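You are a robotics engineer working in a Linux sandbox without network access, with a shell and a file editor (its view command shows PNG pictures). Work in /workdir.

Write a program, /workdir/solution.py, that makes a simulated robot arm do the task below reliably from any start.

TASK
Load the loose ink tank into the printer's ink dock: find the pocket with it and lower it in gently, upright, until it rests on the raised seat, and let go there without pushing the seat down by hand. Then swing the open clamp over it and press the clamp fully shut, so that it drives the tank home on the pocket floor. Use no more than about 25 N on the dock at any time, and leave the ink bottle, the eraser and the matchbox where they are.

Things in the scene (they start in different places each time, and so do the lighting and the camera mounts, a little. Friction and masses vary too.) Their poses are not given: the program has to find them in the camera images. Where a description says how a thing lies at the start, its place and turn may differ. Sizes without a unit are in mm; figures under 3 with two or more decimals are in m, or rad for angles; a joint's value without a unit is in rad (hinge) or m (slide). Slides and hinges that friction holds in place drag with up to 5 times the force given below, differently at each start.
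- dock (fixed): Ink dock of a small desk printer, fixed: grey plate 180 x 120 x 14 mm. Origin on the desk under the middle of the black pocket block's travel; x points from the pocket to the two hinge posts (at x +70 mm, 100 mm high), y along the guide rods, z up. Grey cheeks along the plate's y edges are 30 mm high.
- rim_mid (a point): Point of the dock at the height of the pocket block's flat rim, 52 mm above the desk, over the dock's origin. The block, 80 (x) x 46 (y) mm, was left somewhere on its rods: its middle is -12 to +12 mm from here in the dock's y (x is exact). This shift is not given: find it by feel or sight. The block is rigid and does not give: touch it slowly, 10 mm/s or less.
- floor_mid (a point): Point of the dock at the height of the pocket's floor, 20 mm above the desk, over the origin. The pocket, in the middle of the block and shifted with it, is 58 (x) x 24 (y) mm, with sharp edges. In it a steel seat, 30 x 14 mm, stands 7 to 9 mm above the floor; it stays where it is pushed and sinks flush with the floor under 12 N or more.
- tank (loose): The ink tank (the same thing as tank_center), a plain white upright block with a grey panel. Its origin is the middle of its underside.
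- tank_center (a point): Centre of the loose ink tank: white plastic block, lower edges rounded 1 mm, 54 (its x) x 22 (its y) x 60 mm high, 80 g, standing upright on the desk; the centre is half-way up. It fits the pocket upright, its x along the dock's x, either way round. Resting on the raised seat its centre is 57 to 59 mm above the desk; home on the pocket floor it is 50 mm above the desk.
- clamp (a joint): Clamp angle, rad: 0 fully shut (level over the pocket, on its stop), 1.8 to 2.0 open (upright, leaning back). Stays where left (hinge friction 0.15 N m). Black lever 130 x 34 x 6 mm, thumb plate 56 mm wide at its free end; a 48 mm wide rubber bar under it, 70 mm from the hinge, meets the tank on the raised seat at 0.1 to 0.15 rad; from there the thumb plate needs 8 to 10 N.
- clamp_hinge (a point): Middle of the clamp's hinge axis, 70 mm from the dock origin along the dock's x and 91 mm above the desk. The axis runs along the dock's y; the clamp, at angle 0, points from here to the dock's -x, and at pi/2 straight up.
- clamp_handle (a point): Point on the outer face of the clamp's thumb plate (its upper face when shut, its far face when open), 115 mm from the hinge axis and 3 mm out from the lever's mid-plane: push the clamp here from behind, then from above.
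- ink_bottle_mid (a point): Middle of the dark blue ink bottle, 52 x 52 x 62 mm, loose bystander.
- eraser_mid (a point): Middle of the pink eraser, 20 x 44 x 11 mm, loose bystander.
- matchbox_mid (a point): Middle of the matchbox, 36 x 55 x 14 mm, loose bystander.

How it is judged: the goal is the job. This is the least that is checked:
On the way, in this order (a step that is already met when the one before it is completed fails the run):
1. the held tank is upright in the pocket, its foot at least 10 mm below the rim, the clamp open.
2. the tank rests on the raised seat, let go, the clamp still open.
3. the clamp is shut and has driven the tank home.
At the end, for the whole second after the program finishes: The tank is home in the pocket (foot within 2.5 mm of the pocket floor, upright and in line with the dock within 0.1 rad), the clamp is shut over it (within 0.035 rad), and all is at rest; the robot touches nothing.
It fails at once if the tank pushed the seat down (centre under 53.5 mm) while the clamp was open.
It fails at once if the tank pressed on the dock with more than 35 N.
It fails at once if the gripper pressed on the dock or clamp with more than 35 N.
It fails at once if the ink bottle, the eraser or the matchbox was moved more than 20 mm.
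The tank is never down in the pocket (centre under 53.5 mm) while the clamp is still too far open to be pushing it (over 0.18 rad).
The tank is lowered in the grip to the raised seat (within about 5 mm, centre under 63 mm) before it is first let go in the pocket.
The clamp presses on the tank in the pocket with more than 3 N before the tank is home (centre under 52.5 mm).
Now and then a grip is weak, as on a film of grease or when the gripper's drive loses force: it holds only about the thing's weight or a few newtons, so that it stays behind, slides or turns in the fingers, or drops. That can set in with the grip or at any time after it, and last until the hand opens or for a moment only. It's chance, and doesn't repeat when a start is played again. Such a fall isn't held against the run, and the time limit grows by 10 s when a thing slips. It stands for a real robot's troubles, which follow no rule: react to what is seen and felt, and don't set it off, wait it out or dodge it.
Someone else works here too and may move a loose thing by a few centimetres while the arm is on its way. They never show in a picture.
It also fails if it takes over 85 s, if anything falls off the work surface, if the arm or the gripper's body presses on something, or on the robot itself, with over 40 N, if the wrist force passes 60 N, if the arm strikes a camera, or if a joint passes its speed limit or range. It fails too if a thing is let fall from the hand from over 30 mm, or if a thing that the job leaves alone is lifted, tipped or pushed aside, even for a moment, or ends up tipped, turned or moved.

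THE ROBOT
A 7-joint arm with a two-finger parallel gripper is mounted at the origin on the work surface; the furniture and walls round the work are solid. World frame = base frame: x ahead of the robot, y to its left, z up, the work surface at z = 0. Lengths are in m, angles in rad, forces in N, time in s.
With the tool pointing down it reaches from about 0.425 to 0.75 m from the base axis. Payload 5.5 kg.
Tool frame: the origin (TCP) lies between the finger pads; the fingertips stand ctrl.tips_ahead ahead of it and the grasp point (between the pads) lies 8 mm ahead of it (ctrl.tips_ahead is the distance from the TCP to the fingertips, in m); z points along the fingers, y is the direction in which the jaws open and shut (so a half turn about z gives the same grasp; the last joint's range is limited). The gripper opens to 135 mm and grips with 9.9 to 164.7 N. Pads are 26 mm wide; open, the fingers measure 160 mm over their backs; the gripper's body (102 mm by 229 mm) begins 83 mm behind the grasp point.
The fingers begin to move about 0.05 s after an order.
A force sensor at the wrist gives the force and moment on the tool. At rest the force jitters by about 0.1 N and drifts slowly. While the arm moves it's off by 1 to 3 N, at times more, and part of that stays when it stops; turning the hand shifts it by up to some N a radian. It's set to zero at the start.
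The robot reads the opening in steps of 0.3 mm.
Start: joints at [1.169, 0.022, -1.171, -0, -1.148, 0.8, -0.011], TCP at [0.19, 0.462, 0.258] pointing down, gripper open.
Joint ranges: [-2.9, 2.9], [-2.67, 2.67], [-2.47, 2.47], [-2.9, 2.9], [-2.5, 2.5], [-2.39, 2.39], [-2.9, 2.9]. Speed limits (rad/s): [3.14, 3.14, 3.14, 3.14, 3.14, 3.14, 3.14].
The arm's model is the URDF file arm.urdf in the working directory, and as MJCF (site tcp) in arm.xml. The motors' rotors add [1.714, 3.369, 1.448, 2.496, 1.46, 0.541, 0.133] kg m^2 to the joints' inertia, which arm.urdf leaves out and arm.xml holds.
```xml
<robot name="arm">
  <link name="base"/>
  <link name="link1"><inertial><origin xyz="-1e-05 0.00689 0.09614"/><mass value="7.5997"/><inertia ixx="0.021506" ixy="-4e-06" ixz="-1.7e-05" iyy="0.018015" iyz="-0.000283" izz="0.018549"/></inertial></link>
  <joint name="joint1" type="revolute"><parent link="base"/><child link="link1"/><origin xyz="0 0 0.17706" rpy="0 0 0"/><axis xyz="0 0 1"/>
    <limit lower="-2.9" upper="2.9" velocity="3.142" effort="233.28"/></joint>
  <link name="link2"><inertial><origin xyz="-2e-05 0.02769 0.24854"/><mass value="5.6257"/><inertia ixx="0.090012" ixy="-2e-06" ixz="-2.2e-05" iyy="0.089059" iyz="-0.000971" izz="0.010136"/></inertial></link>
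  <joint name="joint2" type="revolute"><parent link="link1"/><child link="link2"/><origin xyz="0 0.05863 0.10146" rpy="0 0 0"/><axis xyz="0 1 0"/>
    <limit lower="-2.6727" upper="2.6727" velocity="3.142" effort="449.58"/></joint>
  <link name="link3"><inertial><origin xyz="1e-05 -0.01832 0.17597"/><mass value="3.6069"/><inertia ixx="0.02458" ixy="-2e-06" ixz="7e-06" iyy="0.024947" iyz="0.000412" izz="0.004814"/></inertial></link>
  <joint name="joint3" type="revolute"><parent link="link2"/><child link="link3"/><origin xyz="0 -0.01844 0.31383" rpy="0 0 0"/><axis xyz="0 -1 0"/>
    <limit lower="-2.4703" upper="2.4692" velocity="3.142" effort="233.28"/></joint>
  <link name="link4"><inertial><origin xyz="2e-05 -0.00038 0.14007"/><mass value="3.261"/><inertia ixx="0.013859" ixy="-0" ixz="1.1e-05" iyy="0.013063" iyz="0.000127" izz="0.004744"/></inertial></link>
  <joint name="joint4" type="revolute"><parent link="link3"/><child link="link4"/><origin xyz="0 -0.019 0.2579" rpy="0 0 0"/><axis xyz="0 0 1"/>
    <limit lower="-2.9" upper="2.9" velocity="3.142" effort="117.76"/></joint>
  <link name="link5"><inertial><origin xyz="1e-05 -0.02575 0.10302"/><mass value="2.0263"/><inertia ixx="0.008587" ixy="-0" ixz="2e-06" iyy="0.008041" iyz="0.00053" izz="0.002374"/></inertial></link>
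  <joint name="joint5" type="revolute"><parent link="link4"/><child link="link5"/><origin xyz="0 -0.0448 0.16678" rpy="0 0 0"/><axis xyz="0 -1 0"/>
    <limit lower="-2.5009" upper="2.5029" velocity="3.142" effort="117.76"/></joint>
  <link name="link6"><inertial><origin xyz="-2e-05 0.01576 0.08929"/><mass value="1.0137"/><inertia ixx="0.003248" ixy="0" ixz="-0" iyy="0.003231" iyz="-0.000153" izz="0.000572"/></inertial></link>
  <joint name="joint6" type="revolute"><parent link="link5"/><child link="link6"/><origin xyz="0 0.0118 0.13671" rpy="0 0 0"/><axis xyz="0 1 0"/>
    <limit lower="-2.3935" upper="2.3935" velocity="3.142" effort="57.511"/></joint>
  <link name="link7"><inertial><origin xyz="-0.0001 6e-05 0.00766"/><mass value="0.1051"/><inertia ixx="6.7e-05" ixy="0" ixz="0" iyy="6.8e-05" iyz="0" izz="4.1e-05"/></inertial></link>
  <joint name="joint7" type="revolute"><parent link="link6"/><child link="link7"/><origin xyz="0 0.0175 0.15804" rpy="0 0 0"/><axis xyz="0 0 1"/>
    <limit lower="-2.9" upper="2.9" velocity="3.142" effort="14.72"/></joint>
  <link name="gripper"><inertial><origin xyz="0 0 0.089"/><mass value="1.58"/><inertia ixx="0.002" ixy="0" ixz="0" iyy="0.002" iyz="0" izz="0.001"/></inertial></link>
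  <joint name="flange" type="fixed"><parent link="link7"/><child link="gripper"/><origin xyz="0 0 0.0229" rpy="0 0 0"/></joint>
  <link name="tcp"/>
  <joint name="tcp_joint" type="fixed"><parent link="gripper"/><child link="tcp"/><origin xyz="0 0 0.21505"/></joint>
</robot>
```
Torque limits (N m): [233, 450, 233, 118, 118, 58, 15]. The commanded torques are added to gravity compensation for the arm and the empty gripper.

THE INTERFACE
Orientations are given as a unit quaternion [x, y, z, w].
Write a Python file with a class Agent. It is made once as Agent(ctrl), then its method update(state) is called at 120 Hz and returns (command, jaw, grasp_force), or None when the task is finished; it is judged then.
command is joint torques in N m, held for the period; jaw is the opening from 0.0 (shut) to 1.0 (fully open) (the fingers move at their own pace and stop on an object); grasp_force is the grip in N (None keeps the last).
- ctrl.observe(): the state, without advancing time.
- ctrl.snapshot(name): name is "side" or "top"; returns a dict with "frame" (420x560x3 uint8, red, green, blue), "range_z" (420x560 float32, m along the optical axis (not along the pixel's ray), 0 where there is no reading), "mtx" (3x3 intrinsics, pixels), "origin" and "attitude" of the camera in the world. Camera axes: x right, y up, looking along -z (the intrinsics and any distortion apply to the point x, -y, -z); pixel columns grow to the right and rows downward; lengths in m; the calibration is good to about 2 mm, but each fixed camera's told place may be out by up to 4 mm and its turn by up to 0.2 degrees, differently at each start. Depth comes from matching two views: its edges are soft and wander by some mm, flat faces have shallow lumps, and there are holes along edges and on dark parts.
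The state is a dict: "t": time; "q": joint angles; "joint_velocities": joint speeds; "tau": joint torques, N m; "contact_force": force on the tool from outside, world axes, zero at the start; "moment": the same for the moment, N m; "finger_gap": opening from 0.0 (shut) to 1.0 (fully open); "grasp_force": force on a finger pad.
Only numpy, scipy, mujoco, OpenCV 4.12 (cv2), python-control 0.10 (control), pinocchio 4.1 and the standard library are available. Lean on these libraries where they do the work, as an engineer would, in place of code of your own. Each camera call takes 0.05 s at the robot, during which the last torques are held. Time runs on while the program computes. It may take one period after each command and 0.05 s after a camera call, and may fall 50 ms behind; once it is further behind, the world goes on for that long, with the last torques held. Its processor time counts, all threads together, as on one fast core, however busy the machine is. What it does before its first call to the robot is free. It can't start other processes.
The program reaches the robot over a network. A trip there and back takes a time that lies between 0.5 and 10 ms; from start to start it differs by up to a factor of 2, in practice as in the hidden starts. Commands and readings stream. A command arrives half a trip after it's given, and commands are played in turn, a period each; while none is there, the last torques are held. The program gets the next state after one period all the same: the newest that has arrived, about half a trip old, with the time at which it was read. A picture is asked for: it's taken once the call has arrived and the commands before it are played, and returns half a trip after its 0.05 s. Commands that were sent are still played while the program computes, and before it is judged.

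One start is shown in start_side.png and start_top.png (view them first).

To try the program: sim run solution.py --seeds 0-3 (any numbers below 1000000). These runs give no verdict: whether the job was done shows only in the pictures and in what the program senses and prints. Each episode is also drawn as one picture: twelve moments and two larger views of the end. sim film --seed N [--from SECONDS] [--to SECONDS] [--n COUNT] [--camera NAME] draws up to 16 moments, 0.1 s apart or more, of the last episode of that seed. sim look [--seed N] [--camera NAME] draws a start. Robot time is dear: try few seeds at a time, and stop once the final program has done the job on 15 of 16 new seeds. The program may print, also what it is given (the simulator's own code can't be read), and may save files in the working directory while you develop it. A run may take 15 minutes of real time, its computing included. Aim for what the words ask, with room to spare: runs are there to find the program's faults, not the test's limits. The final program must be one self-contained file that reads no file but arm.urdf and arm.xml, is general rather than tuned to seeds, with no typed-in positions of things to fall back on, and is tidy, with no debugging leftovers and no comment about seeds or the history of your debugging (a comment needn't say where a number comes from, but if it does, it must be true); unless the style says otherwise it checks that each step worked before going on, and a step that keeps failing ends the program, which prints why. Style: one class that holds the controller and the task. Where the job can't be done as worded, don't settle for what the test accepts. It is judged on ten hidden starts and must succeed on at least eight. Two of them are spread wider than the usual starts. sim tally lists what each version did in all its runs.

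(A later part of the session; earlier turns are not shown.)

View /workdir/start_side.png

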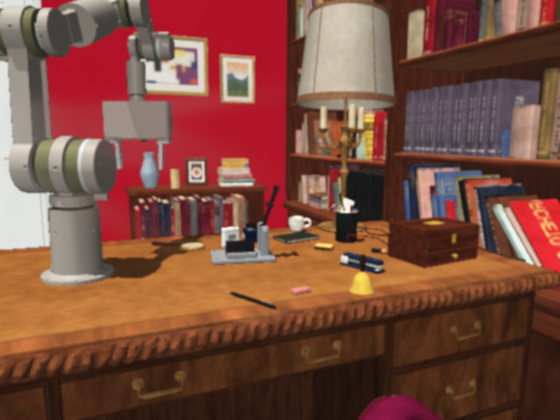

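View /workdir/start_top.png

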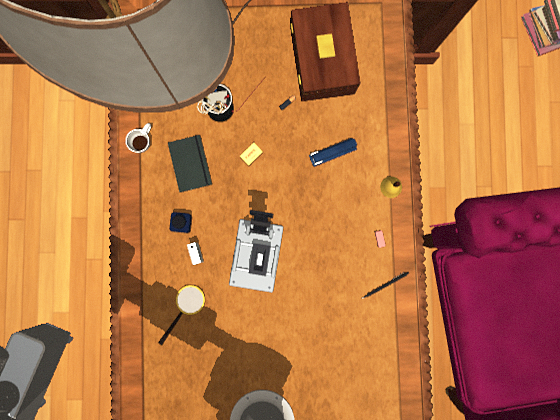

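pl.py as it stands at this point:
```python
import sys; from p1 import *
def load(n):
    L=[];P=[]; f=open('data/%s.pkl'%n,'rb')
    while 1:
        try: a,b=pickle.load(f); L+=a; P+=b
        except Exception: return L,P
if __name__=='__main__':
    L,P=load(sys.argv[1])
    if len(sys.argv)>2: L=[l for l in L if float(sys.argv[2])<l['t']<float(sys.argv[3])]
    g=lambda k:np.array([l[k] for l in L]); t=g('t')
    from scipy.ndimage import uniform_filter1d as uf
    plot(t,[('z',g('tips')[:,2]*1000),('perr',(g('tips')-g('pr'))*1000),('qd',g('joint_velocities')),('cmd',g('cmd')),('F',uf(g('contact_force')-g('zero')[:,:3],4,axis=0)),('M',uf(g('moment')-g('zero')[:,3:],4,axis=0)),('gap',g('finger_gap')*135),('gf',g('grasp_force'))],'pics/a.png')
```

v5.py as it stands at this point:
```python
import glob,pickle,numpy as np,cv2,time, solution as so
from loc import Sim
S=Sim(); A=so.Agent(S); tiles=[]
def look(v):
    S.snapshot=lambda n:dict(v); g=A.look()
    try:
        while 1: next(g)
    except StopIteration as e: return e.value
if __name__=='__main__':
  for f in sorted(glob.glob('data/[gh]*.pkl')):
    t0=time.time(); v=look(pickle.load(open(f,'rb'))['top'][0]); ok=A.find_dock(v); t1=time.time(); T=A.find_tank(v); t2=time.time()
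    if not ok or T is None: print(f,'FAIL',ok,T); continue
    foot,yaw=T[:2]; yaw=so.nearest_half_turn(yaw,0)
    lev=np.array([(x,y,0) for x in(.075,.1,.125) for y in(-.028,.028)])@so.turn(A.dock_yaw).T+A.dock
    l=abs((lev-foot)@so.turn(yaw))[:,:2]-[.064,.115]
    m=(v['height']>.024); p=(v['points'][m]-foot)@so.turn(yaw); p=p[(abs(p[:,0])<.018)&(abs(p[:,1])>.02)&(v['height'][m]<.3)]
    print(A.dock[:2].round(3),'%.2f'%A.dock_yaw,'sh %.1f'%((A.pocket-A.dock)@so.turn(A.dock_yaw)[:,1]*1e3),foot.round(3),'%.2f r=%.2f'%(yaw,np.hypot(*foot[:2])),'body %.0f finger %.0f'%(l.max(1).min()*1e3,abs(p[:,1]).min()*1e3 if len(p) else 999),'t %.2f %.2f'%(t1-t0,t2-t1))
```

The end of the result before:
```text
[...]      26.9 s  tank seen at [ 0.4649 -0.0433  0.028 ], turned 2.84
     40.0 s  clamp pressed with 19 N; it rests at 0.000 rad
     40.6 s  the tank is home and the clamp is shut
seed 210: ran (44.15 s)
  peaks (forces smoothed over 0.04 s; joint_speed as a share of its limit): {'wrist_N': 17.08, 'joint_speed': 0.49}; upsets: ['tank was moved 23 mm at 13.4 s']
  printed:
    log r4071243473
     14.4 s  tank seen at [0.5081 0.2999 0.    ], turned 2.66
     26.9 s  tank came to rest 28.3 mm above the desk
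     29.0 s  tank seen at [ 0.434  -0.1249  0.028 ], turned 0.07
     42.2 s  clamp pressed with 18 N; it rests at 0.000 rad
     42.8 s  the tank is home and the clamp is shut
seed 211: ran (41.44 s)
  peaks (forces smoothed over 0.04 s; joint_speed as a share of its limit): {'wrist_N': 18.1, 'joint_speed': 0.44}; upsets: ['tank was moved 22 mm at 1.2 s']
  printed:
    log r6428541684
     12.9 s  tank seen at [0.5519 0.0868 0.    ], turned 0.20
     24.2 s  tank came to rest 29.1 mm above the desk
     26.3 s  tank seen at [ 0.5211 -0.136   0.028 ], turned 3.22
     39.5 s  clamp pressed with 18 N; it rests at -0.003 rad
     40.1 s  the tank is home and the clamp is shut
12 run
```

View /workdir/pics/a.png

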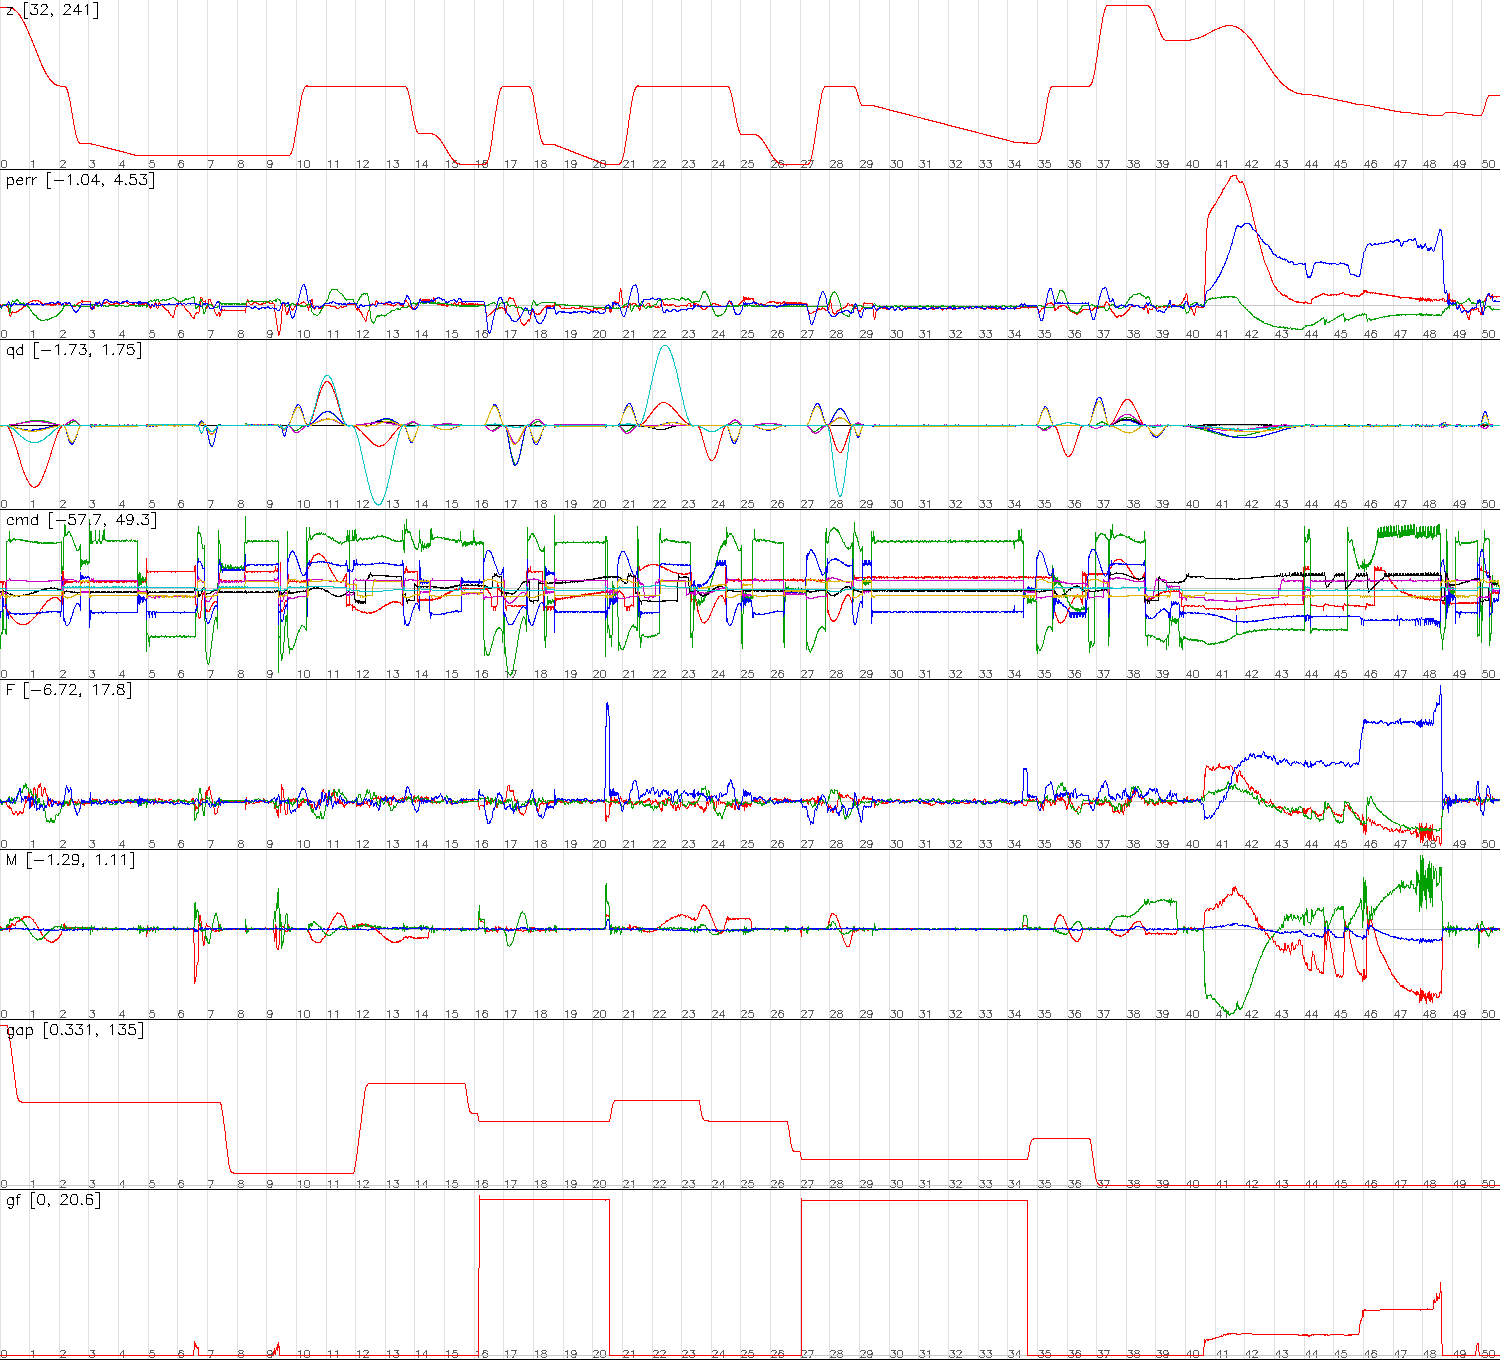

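```bash
cd /workdir; python pl.py r1715905249 15 26; sim tally | tail -5
```

View /workdir/pics/a.png

```text
version 4, dev.py: 1 runs, on seeds 2; peak wrist force 36 N, highest fall 0 mm, largest shift of a thing to be left alone 0 mm
version 5, dev.py: 8 runs, on seeds 0-7; peak wrist force 20 N, highest fall 0 mm, largest shift of a thing to be left alone 0 mm
version 6, grab.py: 40 runs, on seeds 100-139; peak wrist force 0 N, highest fall 0 mm, largest shift of a thing to be left alone 0 mm
version 7, dev.py: 16 runs, on seeds 9,117,124,131,200-211; peak wrist force 18 N, highest fall 0 mm, largest shift of a thing to be left alone 0 mm
The program as it stands hasn't run.
```

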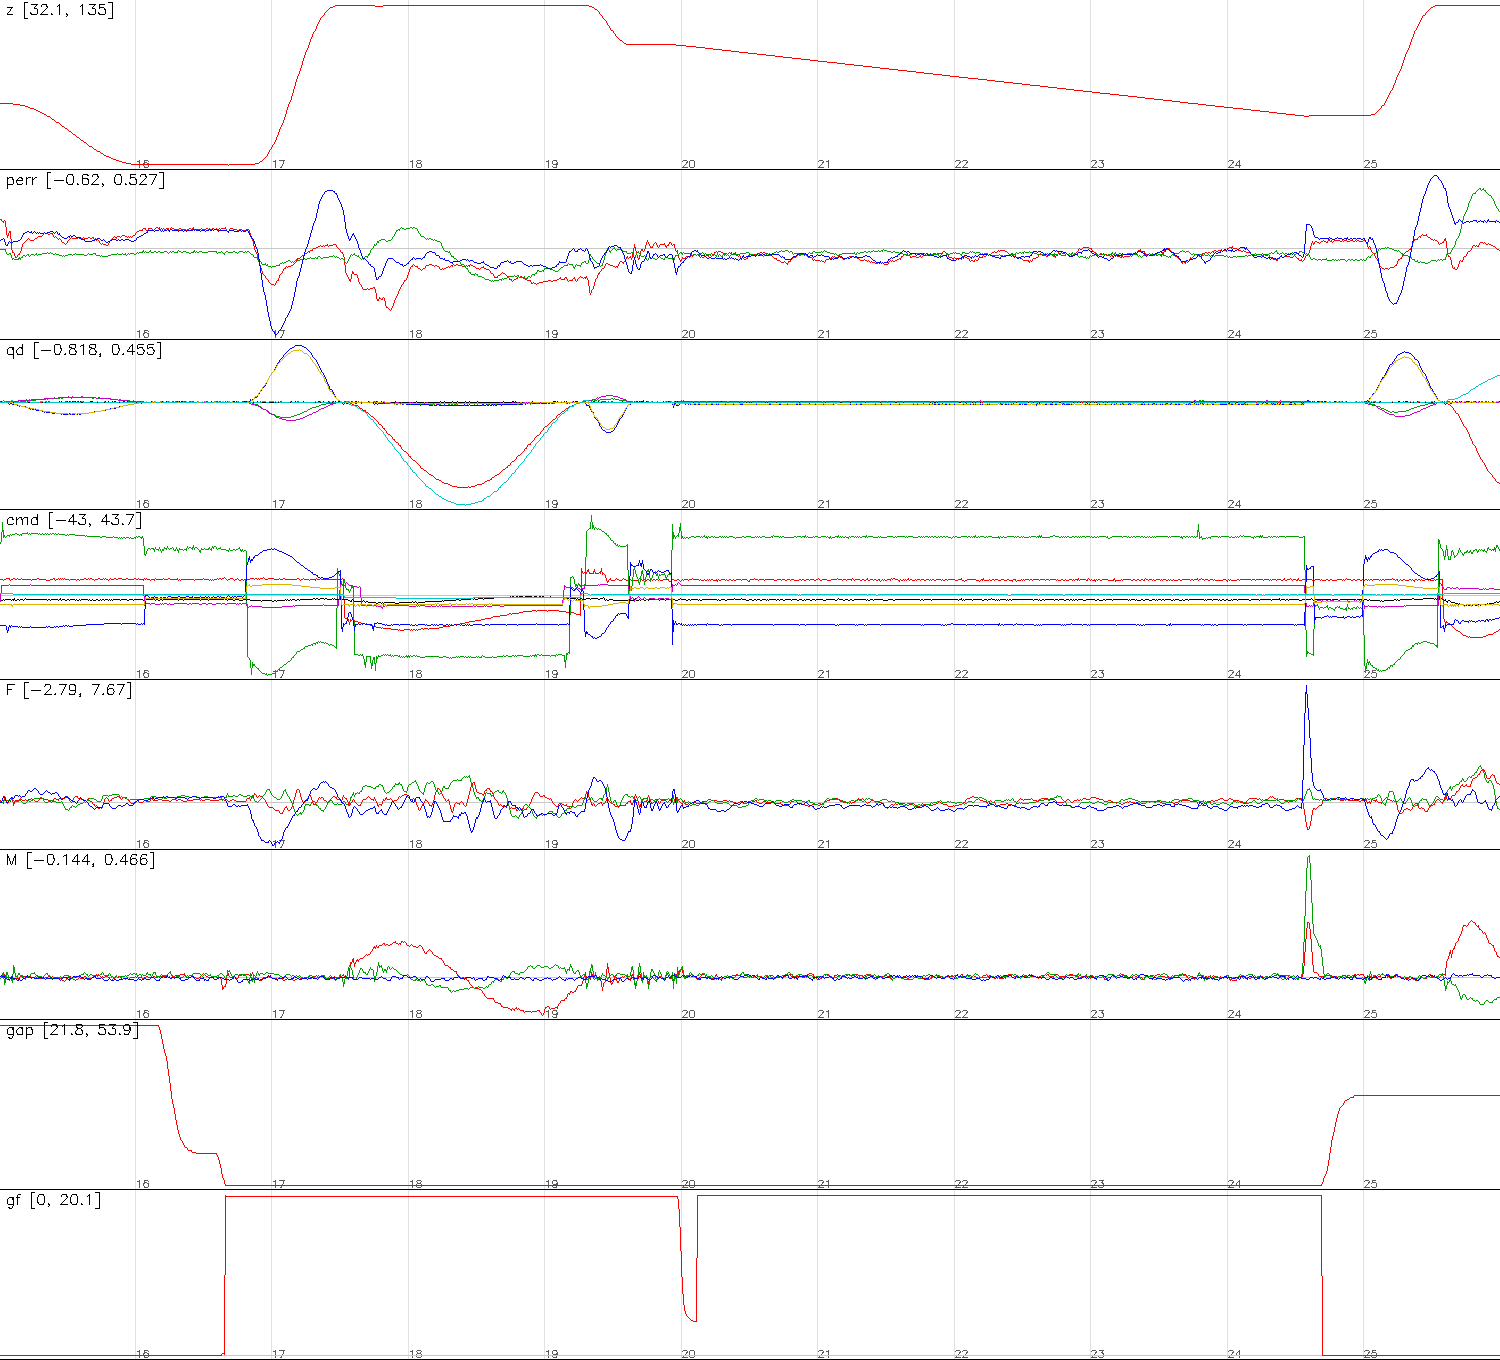

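```bash
cd /workdir; cat > fault.py <<'E'

Logged=Agent
class Agent(Logged):
    def __init__(s,ctrl):
        k=0
        while True:
            try: os.mkdir('/workdir/data/lock%d'%k); break
            except FileExistsError: k+=1
        s.mode=MODES[k%len(MODES)]; print('FAULT',s.mode); s.n=0; s.t0=None; s.off=False
        Logged.__init__(s,ctrl)
    def pick(s,foot,yaw,w,o):
        s.n+=1
        if s.n==1 and s.mode[0]=='high': foot=foot+s.mode[1]*UP
        if s.n==1 and s.mode[0]=='x': foot=foot+s.mode[1]*turn(yaw)[:,0]
        return (yield from Logged.pick(s,foot,yaw,w,o))
    def update(s,st):
        r=Logged.update(s,st)
        if r and s.mode[0]=='drop' and s.n==1:
            if s.held_width and s.t0 is None: s.t0=st['t']
            if s.t0 and 0<st['t']-s.t0-s.mode[1]<.4: r=(r[0],.025/.135,r[2])
        return r
E
mk(){ rm -rf data/lock*; python mkdev.py fault.py; echo "MODES=$1" >> dev.py; }; mk "[('high',.012),('high',.022),('x',.004),('x',-.015),('drop',-.01),('drop',1.2),('drop',1.7),('drop',4.5)]"; sim run dev.py --seeds 300-307 | grep -v -e fric -e 'block felt'
```

```text
seed 300: ran (52.91 s)
  peaks (forces smoothed over 0.04 s; joint_speed as a share of its limit): {'wrist_N': 17.85, 'joint_speed': 0.49}; upsets: ['tank was moved 15 mm at 13.5 s']
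  printed:
    FAULT ('high', 0.022)
    log r1490255083
     13.0 s  tank seen at [0.6533 0.2973 0.    ], turned 0.01
     20.4 s  tank came to rest 77.2 mm above the desk
     24.7 s  tank seen at [0.4277 0.0634 0.    ], turned 3.00
     35.9 s  tank came to rest 28.7 mm above the desk
     37.9 s  tank seen at [ 0.4138 -0.0936  0.028 ], turned 3.00
     51.0 s  clamp pressed with 18 N; it rests at -0.000 rad
     51.6 s  the tank is home and the clamp is shut
seed 301: ran (62.24 s)
  peaks (forces smoothed over 0.04 s; joint_speed as a share of its limit): {'wrist_N': 17.64, 'joint_speed': 0.63}; upsets: ['tank was moved 23 mm at 12.9 s']
  printed:
    FAULT ('x', -0.015)
    log r1539819970
     13.9 s  tank seen at [0.6042 0.2786 0.    ], turned 2.92
     23.6 s  tank came to rest 52.2 mm above the desk
     24.6 s  tank came to rest 52.2 mm above the desk
     25.5 s  tank came to rest 52.2 mm above the desk
     26.5 s  tank came to rest 52.1 mm above the desk
     27.4 s  tank came to rest 52.2 mm above the desk
     33.9 s  tank seen at [ 0.4338 -0.1871  0.    ], turned 0.26
     45.1 s  tank came to rest 28.3 mm above the desk
     47.2 s  tank seen at [ 0.426  -0.0308  0.028 ], turned 0.26
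     60.3 s  clamp pressed with 18 N; it rests at 0.000 rad
     60.9 s  the tank is home and the clamp is shut
seed 302: ran (54.71 s, 0.06 s of it while the program computed)
  peaks (forces smoothed over 0.04 s; joint_speed as a share of its limit): {'wrist_N': 18.0, 'joint_speed': 0.54}; upsets: ['tank was moved 35 mm at 0.8 s']
  printed:
    FAULT ('high', 0.012)
    log r1454641150
     12.2 s  tank seen at [0.3714 0.335  0.    ], turned 2.67
     20.8 s  tank came to rest 63.2 mm above the desk
     26.1 s  tank seen at [ 0.5071 -0.1805  0.    ], turned 0.05
     37.6 s  tank came to rest 27.5 mm above the desk
     39.6 s  tank seen at [ 0.5556 -0.036   0.028 ], turned 0.02
     52.8 s  clamp pressed with 18 N; it rests at -0.003 rad
     53.4 s  the tank is home and the clamp is shut
seed 303: ran (43.03 s)
  peaks (forces smoothed over 0.04 s; joint_speed as a share of its limit): {'wrist_N': 17.43, 'joint_speed': 0.44}
  printed:
    FAULT ('x', 0.004)
    log r1524327641
     11.7 s  tank seen at [0.4314 0.2247 0.    ], turned 3.11
     21.0 s  tank came to rest 52.0 mm above the desk
     21.9 s  tank came to rest 52.0 mm above the desk
     25.9 s  tank came to rest 27.5 mm above the desk
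     27.9 s  tank seen at [ 0.5117 -0.0547  0.028 ], turned 3.00
     41.1 s  clamp pressed with 18 N; it rests at -0.002 rad
     41.7 s  the tank is home and the clamp is shut
seed 304: ran (46.85 s)
  peaks (forces smoothed over 0.04 s; joint_speed as a share of its limit): {'wrist_N': 18.74, 'joint_speed': 0.48}
  printed:
    FAULT ('drop', -0.01)
    log r3917188525
     12.1 s  tank seen at [0.5322 0.0981 0.    ], turned 2.97
     18.0 s  tank seen at [0.5319 0.0981 0.    ], turned 2.97
     29.6 s  tank came to rest 28.6 mm above the desk
     31.6 s  tank seen at [ 0.4484 -0.1373  0.028 ], turned 0.08
     44.9 s  clamp pressed with 18 N; it rests at 0.000 rad
     45.5 s  the tank is home and the clamp is shut
seed 305: ran (73.66 s)
  peaks (forces smoothed over 0.04 s; joint_speed as a share of its limit): {'wrist_N': 6.61, 'joint_speed': 0.43}; upsets: ['tank was moved 32 mm at 1.0 s']
  printed:
    FAULT ('drop', 1.2)
    log r4577364349
     11.7 s  tank seen at [0.6328 0.3069 0.    ], turned 0.20
     20.4 s  tank seen at [0.563  0.1777 0.    ], turned 0.30
     29.2 s  tank came to rest 52.0 mm above the desk
     30.2 s  tank came to rest 52.0 mm above the desk
     31.2 s  tank came to rest 51.9 mm above the desk
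     32.1 s  tank came to rest 51.8 mm above the desk
     33.1 s  tank came to rest 51.9 mm above the desk
     39.5 s  tank seen at [ 0.458  -0.1394  0.    ], turned 0.01
     48.1 s  tank came to rest 51.9 mm above the desk
     49.1 s  tank came to rest 51.8 mm above the desk
     50.1 s  tank came to rest 52.0 mm above the desk
     51.0 s  tank came to rest 51.9 mm above the desk
     52.0 s  tank came to rest 52.1 mm above the desk
     58.6 s  tank seen at [0.5198 0.1884 0.    ], turned 3.17
     67.4 s  tank came to rest 51.4 mm above the desk
     69.3 s  tank came to rest 42.5 mm above the desk
     72.3 s  tank seen at [ 0.496  -0.0102  0.028 ], turned 0.02
     72.3 s  giving up: the tank is not on the seat after 4 tries
seed 306: ran (47.19 s)
  peaks (forces smoothed over 0.04 s; joint_speed as a share of its limit): {'wrist_N': 18.3, 'joint_speed': 0.46}; upsets: ['tank was moved 31 mm at 1.0 s']
  printed:
    FAULT ('drop', 1.7)
    log r6876086150
     11.9 s  tank seen at [0.5595 0.1205 0.    ], turned 2.98
     17.8 s  tank came to rest 78.0 mm above the desk
     19.6 s  tank seen at [ 0.5687 -0.0047  0.028 ], turned 0.22
     30.0 s  tank came to rest 28.1 mm above the desk
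     32.1 s  tank seen at [ 0.5665 -0.0046  0.028 ], turned 0.22
     45.2 s  clamp pressed with 18 N; it rests at -0.003 rad
     45.9 s  the tank is home and the clamp is shut
seed 307: ran (49.92 s)
  peaks (forces smoothed over 0.04 s; joint_speed as a share of its limit): {'wrist_N': 18.0, 'joint_speed': 0.43}
  printed:
    FAULT ('drop', 4.5)
    log r7946270386
     11.9 s  tank seen at [0.5106 0.2    0.    ], turned 3.13
     20.4 s  tank came to rest 62.6 mm above the desk
     22.1 s  tank seen at [ 0.5536 -0.1693  0.028 ], turned 0.23
     32.6 s  tank came to rest 28.1 mm above the desk
     34.7 s  tank seen at [ 0.5536 -0.1697  0.028 ], turned 0.24
     48.0 s  clamp pressed with 19 N; it rests at -0.003 rad
     48.6 s  the tank is home and the clamp is shut
seed 300 drawn, picture: /workdir/pics/film_87_300.png
seed 301 drawn, picture: /workdir/pics/film_87_301.png
seed 302 drawn, picture: /workdir/pics/film_87_302.png
seed 303 drawn, picture: /workdir/pics/film_87_303.png
seed 304 drawn, picture: /workdir/pics/film_87_304.png
seed 305 drawn, picture: /workdir/pics/film_87_305.png
seed 306 drawn, picture: /workdir/pics/film_87_306.png
seed 307 drawn, picture: /workdir/pics/film_87_307.png
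8 run
```

```bash
cd /workdir; cat > v9.py <<'E'
from v5 import *; from pl import load; import os
for f in sorted(glob.glob('data/r*.pkl'),key=os.path.getmtime)[9:]:
    L,P=load(f[5:-4]); A.camera_shift=np.zeros(3); v=look(P[0][2]); A.find_dock(v); out=[]
    for p in P[1:]:
        T=A.find_tank(look(p[2]))
        if T and T[0][2]>0: out.append((((T[0]-A.pocket)@so.turn(A.dock_yaw))[:2]*1e3).round(1).tolist()+[round(float(so.nearest_half_turn(T[1],A.dock_yaw)-A.dock_yaw),3)])
    print(f,out)
L,P=load('r4577364349'); ims=[]
for p in P:
    v=look(p[2]); T=A.find_tank(v); X,Y=np.meshgrid(np.arange(-.05,.05,.0004),np.arange(.05,-.05,-.0004)); pts=np.stack([X,Y,0*X+.06],-1).reshape(-1,3)@so.turn(T[1]).T+T[0]
    ims.append(np.stack([A.sample(v,v['frame'][...,k],pts) for k in(2,1,0)],-1).reshape(X.shape+(3,)))
cv2.imwrite('pics/a.png',np.hstack(ims))
L,P=load('r1454641150')
for l in L:
    if 20.68<l['t']<20.82: print((np.r_[l['contact_force'],l['moment']]-l['zero']).round(2))
E
python v9.py
```

View /workdir/pics/a.png

```text
data/r7749402459.pkl [[-1.1, -0.3, 0.001]]
data/r7693269355.pkl [[-0.1, 0.2, 0.0]]
data/r7700819964.pkl [[-1.0, 0.2, -0.003]]
data/r7710442475.pkl [[-0.3, 0.1, -0.008]]
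data/r1740519720.pkl [[0.5, 0.1, 0.005]]
data/r1707335994.pkl [[-0.2, 0.8, -0.003]]
data/r1715905249.pkl [[-0.0, 0.5, -0.014]]
data/r1678701820.pkl [[0.3, 0.1, -0.013]]
data/r6001533357.pkl [[0.3, 0.3, 0.0]]
data/r4858519520.pkl [[-0.4, 0.3, 0.0]]
data/r5355592752.pkl [[-0.0, 0.3, 0.003]]
data/r2835180953.pkl [[1.6, 0.1, -0.001]]
data/r5898052336.pkl [[-0.3, 0.9, -0.008]]
data/r3746923833.pkl [[-0.4, -1.2, 0.006]]
data/r4071243473.pkl [[0.5, 0.7, -0.005]]
data/r6428541684.pkl [[0.0, 0.6, -0.003]]
data/r1524327641.pkl [[-2.0, 0.2, -0.003]]
data/r1490255083.pkl [[-0.3, 0.5, 0.009]]
data/r1539819970.pkl [[-0.8, 0.7, -0.002]]
data/r1454641150.pkl [[0.3, -0.6, -0.018]]
data/r3917188525.pkl [[0.0, 0.2, 0.006]]
data/r6876086150.pkl [[1.8, -0.5, 0.003], [-0.3, 0.1, 0.002]]
data/r7946270386.pkl [[-0.2, 0.4, -0.009], [-0.2, -0.0, -0.003]]
data/r4577364349.pkl [[-6.0, -0.4, -0.008]]
Traceback (most recent call last):
  File "/workdir/v9.py", line 10, in <module>
    v=look(p[2]); T=A.find_tank(v); X,Y=np.meshgrid(np.arange(-.05,.05,.0004),np.arange(.05,-.05,-.0004)); pts=np.stack([X,Y,0*X+.06],-1).reshape(-1,3)@so.turn(T[1]).T+T[0]
                                                                                                                                                                ~^^^
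TypeError: 'NoneType' object is not subscriptable
```

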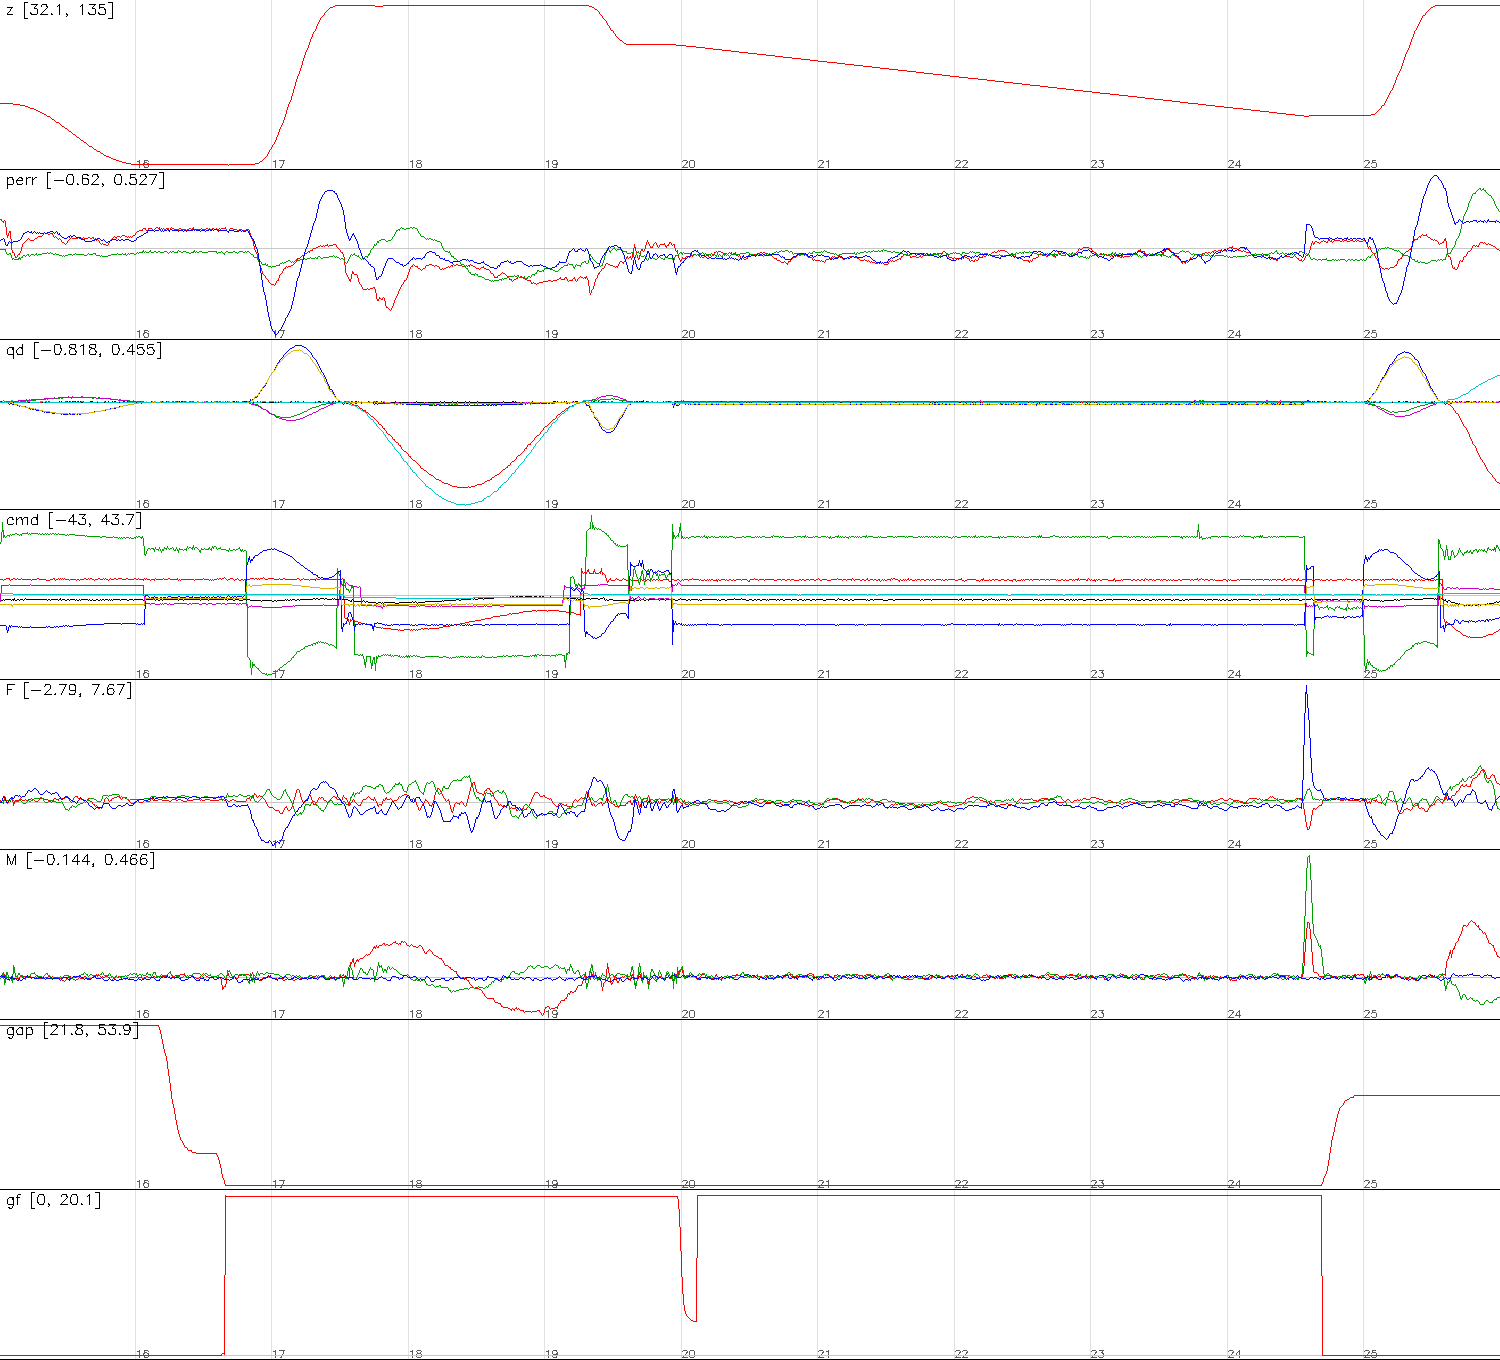

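```bash
cd /workdir; cat > v9b.py <<'E'
from v5 import *; from pl import load
L,P=load('r4577364349'); ims=[]; A.find_dock(look(P[0][2])); fr=[]
for p in P:
    v=look(p[2]); T=A.find_tank(v); fr.append(v['frame'][90:340,90:390,::-1])
    if T is None: ims.append(ims[0]*0); continue
    X,Y=np.meshgrid(np.arange(-.06,.0599,.0004),np.arange(.05,-.05,-.0004)); pts=np.stack([X,Y,0*X+.06],-1).reshape(-1,3)@so.turn(T[1]).T+T[0]
    ims.append(np.stack([A.sample(v,v['frame'][...,k],pts) for k in(2,1,0)],-1).reshape(X.shape+(3,)))
cv2.imwrite('pics/a.png',np.vstack([np.hstack(ims),np.hstack(fr)]))
L,P=load('r1454641150')
for l in L:
    if 20.62<l['t']<20.78: print((np.r_[l['contact_force'],l['moment']]-l['zero']).round(2))
E
python v9b.py
```

View /workdir/pics/a.png

```text
[-0.43  0.3   0.29  0.   -0.02  0.01]
[-0.18  0.22  0.08 -0.01 -0.02  0.01]
[-0.41  0.25  0.13 -0.01  0.    0.  ]
[-0.24  0.23  0.1  -0.    0.01  0.01]
[-0.01  0.27  0.16 -0.02  0.    0.01]
[ 0.09  0.25  0.08 -0.   -0.03 -0.01]
[-0.22  0.18 -0.02  0.02  0.01  0.02]
[-0.17  0.12  0.15  0.    0.    0.01]
[-0.19  0.07  0.14 -0.02 -0.01  0.  ]
[-0.2   0.23  0.08 -0.01  0.03  0.01]
[-0.31  0.21  0.33 -0.02  0.02  0.01]
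[-0.4   0.07  1.69 -0.06  0.    0.  ]
[-0.56 -0.24  3.21 -0.11  0.03 -0.01]
[-0.49 -0.38  4.05 -0.11  0.09  0.03]
[-0.36 -0.59  1.98 -0.12  0.04 -0.01]
[-2.1   0.36  1.15  0.01  0.38  0.01]
[ 0.27 -0.24  0.98 -0.06 -0.01  0.02]
[ 0.23  0.04  2.16 -0.05 -0.03 -0.01]
[ 0.49 -0.23  1.91 -0.07 -0.12 -0.  ]
```

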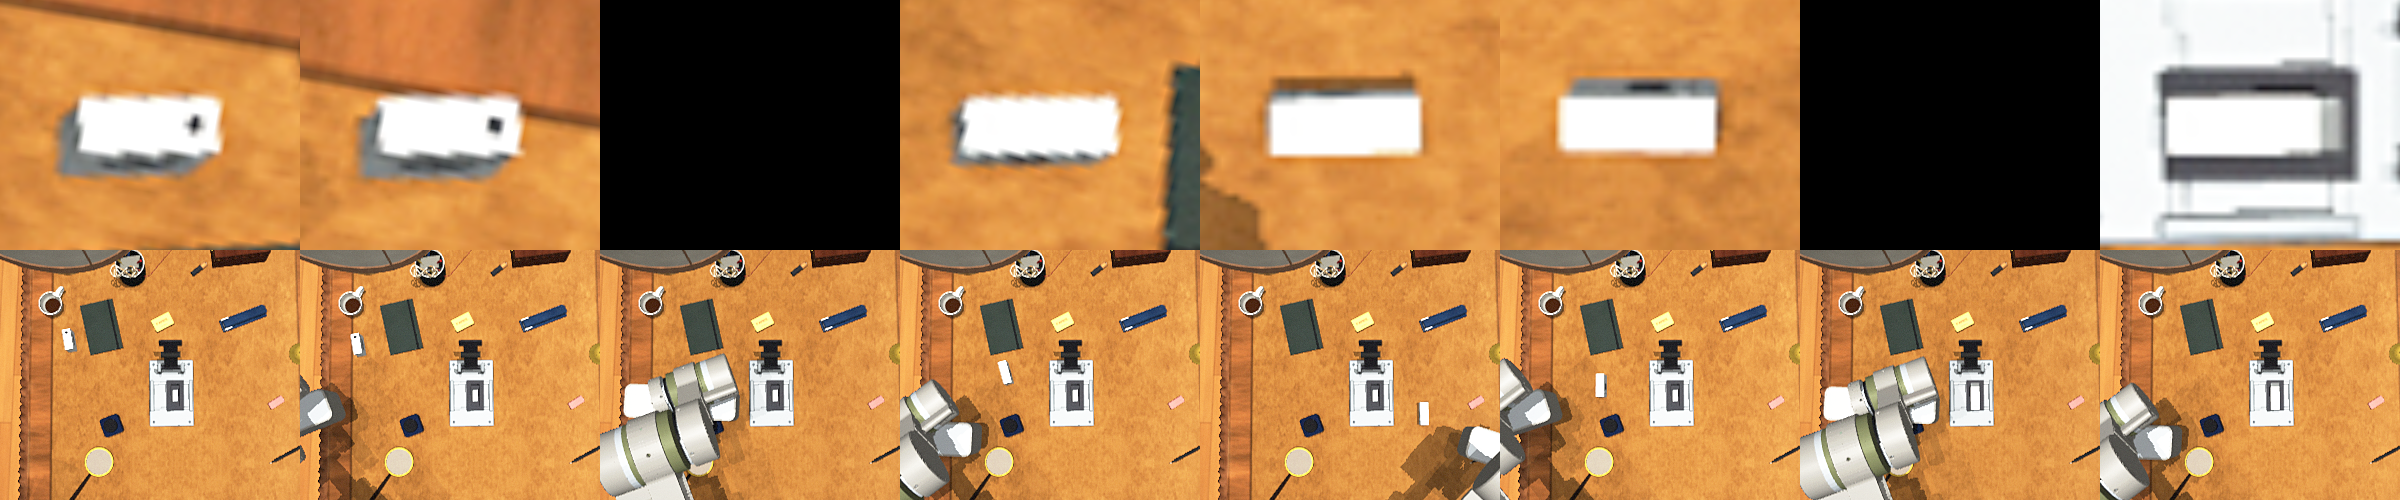

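```bash
cd /workdir; cat > v10.py <<'E'
from v5 import *; from pl import load
for n,t in dict(r7506999433=9.9,r5633684419=12.3,r7673775562=.8,r7710442475=1.5,r7700819964=1.2,r1740519720=1.2,r5355592752=1.2,r6001533357=1.2,r2835180953=.9,r4071243473=13.4,r6428541684=1.2,r1490255083=13.5,r1539819970=12.9,r1454641150=.8,r4577364349=1.,r6876086150=1.).items():
    L,P=load(n); A.camera_shift=np.zeros(3); v=look(P[0][2]); A.find_dock(v); f=A.find_tank(v)[0]+[0,0,.03]
    T=np.array([l['t'] for l in L]); X=np.array([l['tips'] for l in L])+[0,0,.019]-f; d=np.linalg.norm(X,axis=1); h=np.linalg.norm(X[:,:2],axis=1); k=np.searchsorted(T,t)
    print(n,t,'3d %.3f..%.3f horiz %.3f  earlier min 3d %.3f h %.3f'%(d[k-6],d[k+6],h[k],d[:k-30].min(),h[:k-30].min()))
r=[]
for f in sorted(glob.glob('data/[gh]*.pkl'))+sorted(glob.glob('data/r*.pkl')):
    vs=[pickle.load(open(f,'rb'))['top'][0]] if f[5]!='r' else [p[2] for p in load(f[5:-4])[1] if p[0]=='top']
    A.find_dock(look(vs[0]))
    for v in vs:
        v=look(v); T=A.find_tank(v)
        if T is None: print('none',f); continue
        pts=np.array([(x,y,.06) for x in np.arange(-.021,.0211,.001) for y in np.arange(-.004,.0041,.001)])@so.turn(T[1]).T+T[0]
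        b=A.sample(v,v['blue'],pts); r.append(b.min()/np.median(b))
print(np.sort(r).round(2)[-25:],len(r))
E
python v10.py
```

```text
r7506999433 9.9 3d 0.199..0.157 horiz 0.126  earlier min 3d 0.198 h 0.064
r5633684419 12.3 3d 0.232..0.188 horiz 0.169  earlier min 3d 0.201 h 0.071
r7673775562 0.8 3d 0.294..0.245 horiz 0.179  earlier min 3d 0.378 h 0.308
r7710442475 1.5 3d 0.190..0.185 horiz 0.115  earlier min 3d 0.273 h 0.215
r7700819964 1.2 3d 0.263..0.224 horiz 0.183  earlier min 3d 0.387 h 0.339
r1740519720 1.2 3d 0.176..0.165 horiz 0.048  earlier min 3d 0.266 h 0.188
r5355592752 1.2 3d 0.228..0.197 horiz 0.136  earlier min 3d 0.344 h 0.288
r6001533357 1.2 3d 0.204..0.166 horiz 0.094  earlier min 3d 0.323 h 0.265
r2835180953 0.9 3d 0.317..0.268 horiz 0.213  earlier min 3d 0.402 h 0.338
r4071243473 13.4 3d 0.218..0.175 horiz 0.150  earlier min 3d 0.228 h 0.137
r6428541684 1.2 3d 0.234..0.186 horiz 0.121  earlier min 3d 0.357 h 0.299
r1490255083 13.5 3d 0.232..0.199 horiz 0.176  earlier min 3d 0.235 h 0.200
r1539819970 12.9 3d 0.285..0.242 horiz 0.232  earlier min 3d 0.255 h 0.192
r1454641150 0.8 3d 0.266..0.230 horiz 0.137  earlier min 3d 0.323 h 0.234
r4577364349 1.0 3d 0.317..0.283 horiz 0.240  earlier min 3d 0.418 h 0.364
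r6876086150 1.0 3d 0.323..0.262 horiz 0.232  earlier min 3d 0.444 h 0.393
none data/r4577364349.pkl
none data/r4577364349.pkl
[0.26 0.26 0.27 0.27 0.29 0.29 0.3  0.3  0.3  0.3  0.3  0.31 0.31 0.32
 0.33 0.33 0.36 0.37 0.37 0.4  0.48 1.   1.   1.   1.  ] 155
```

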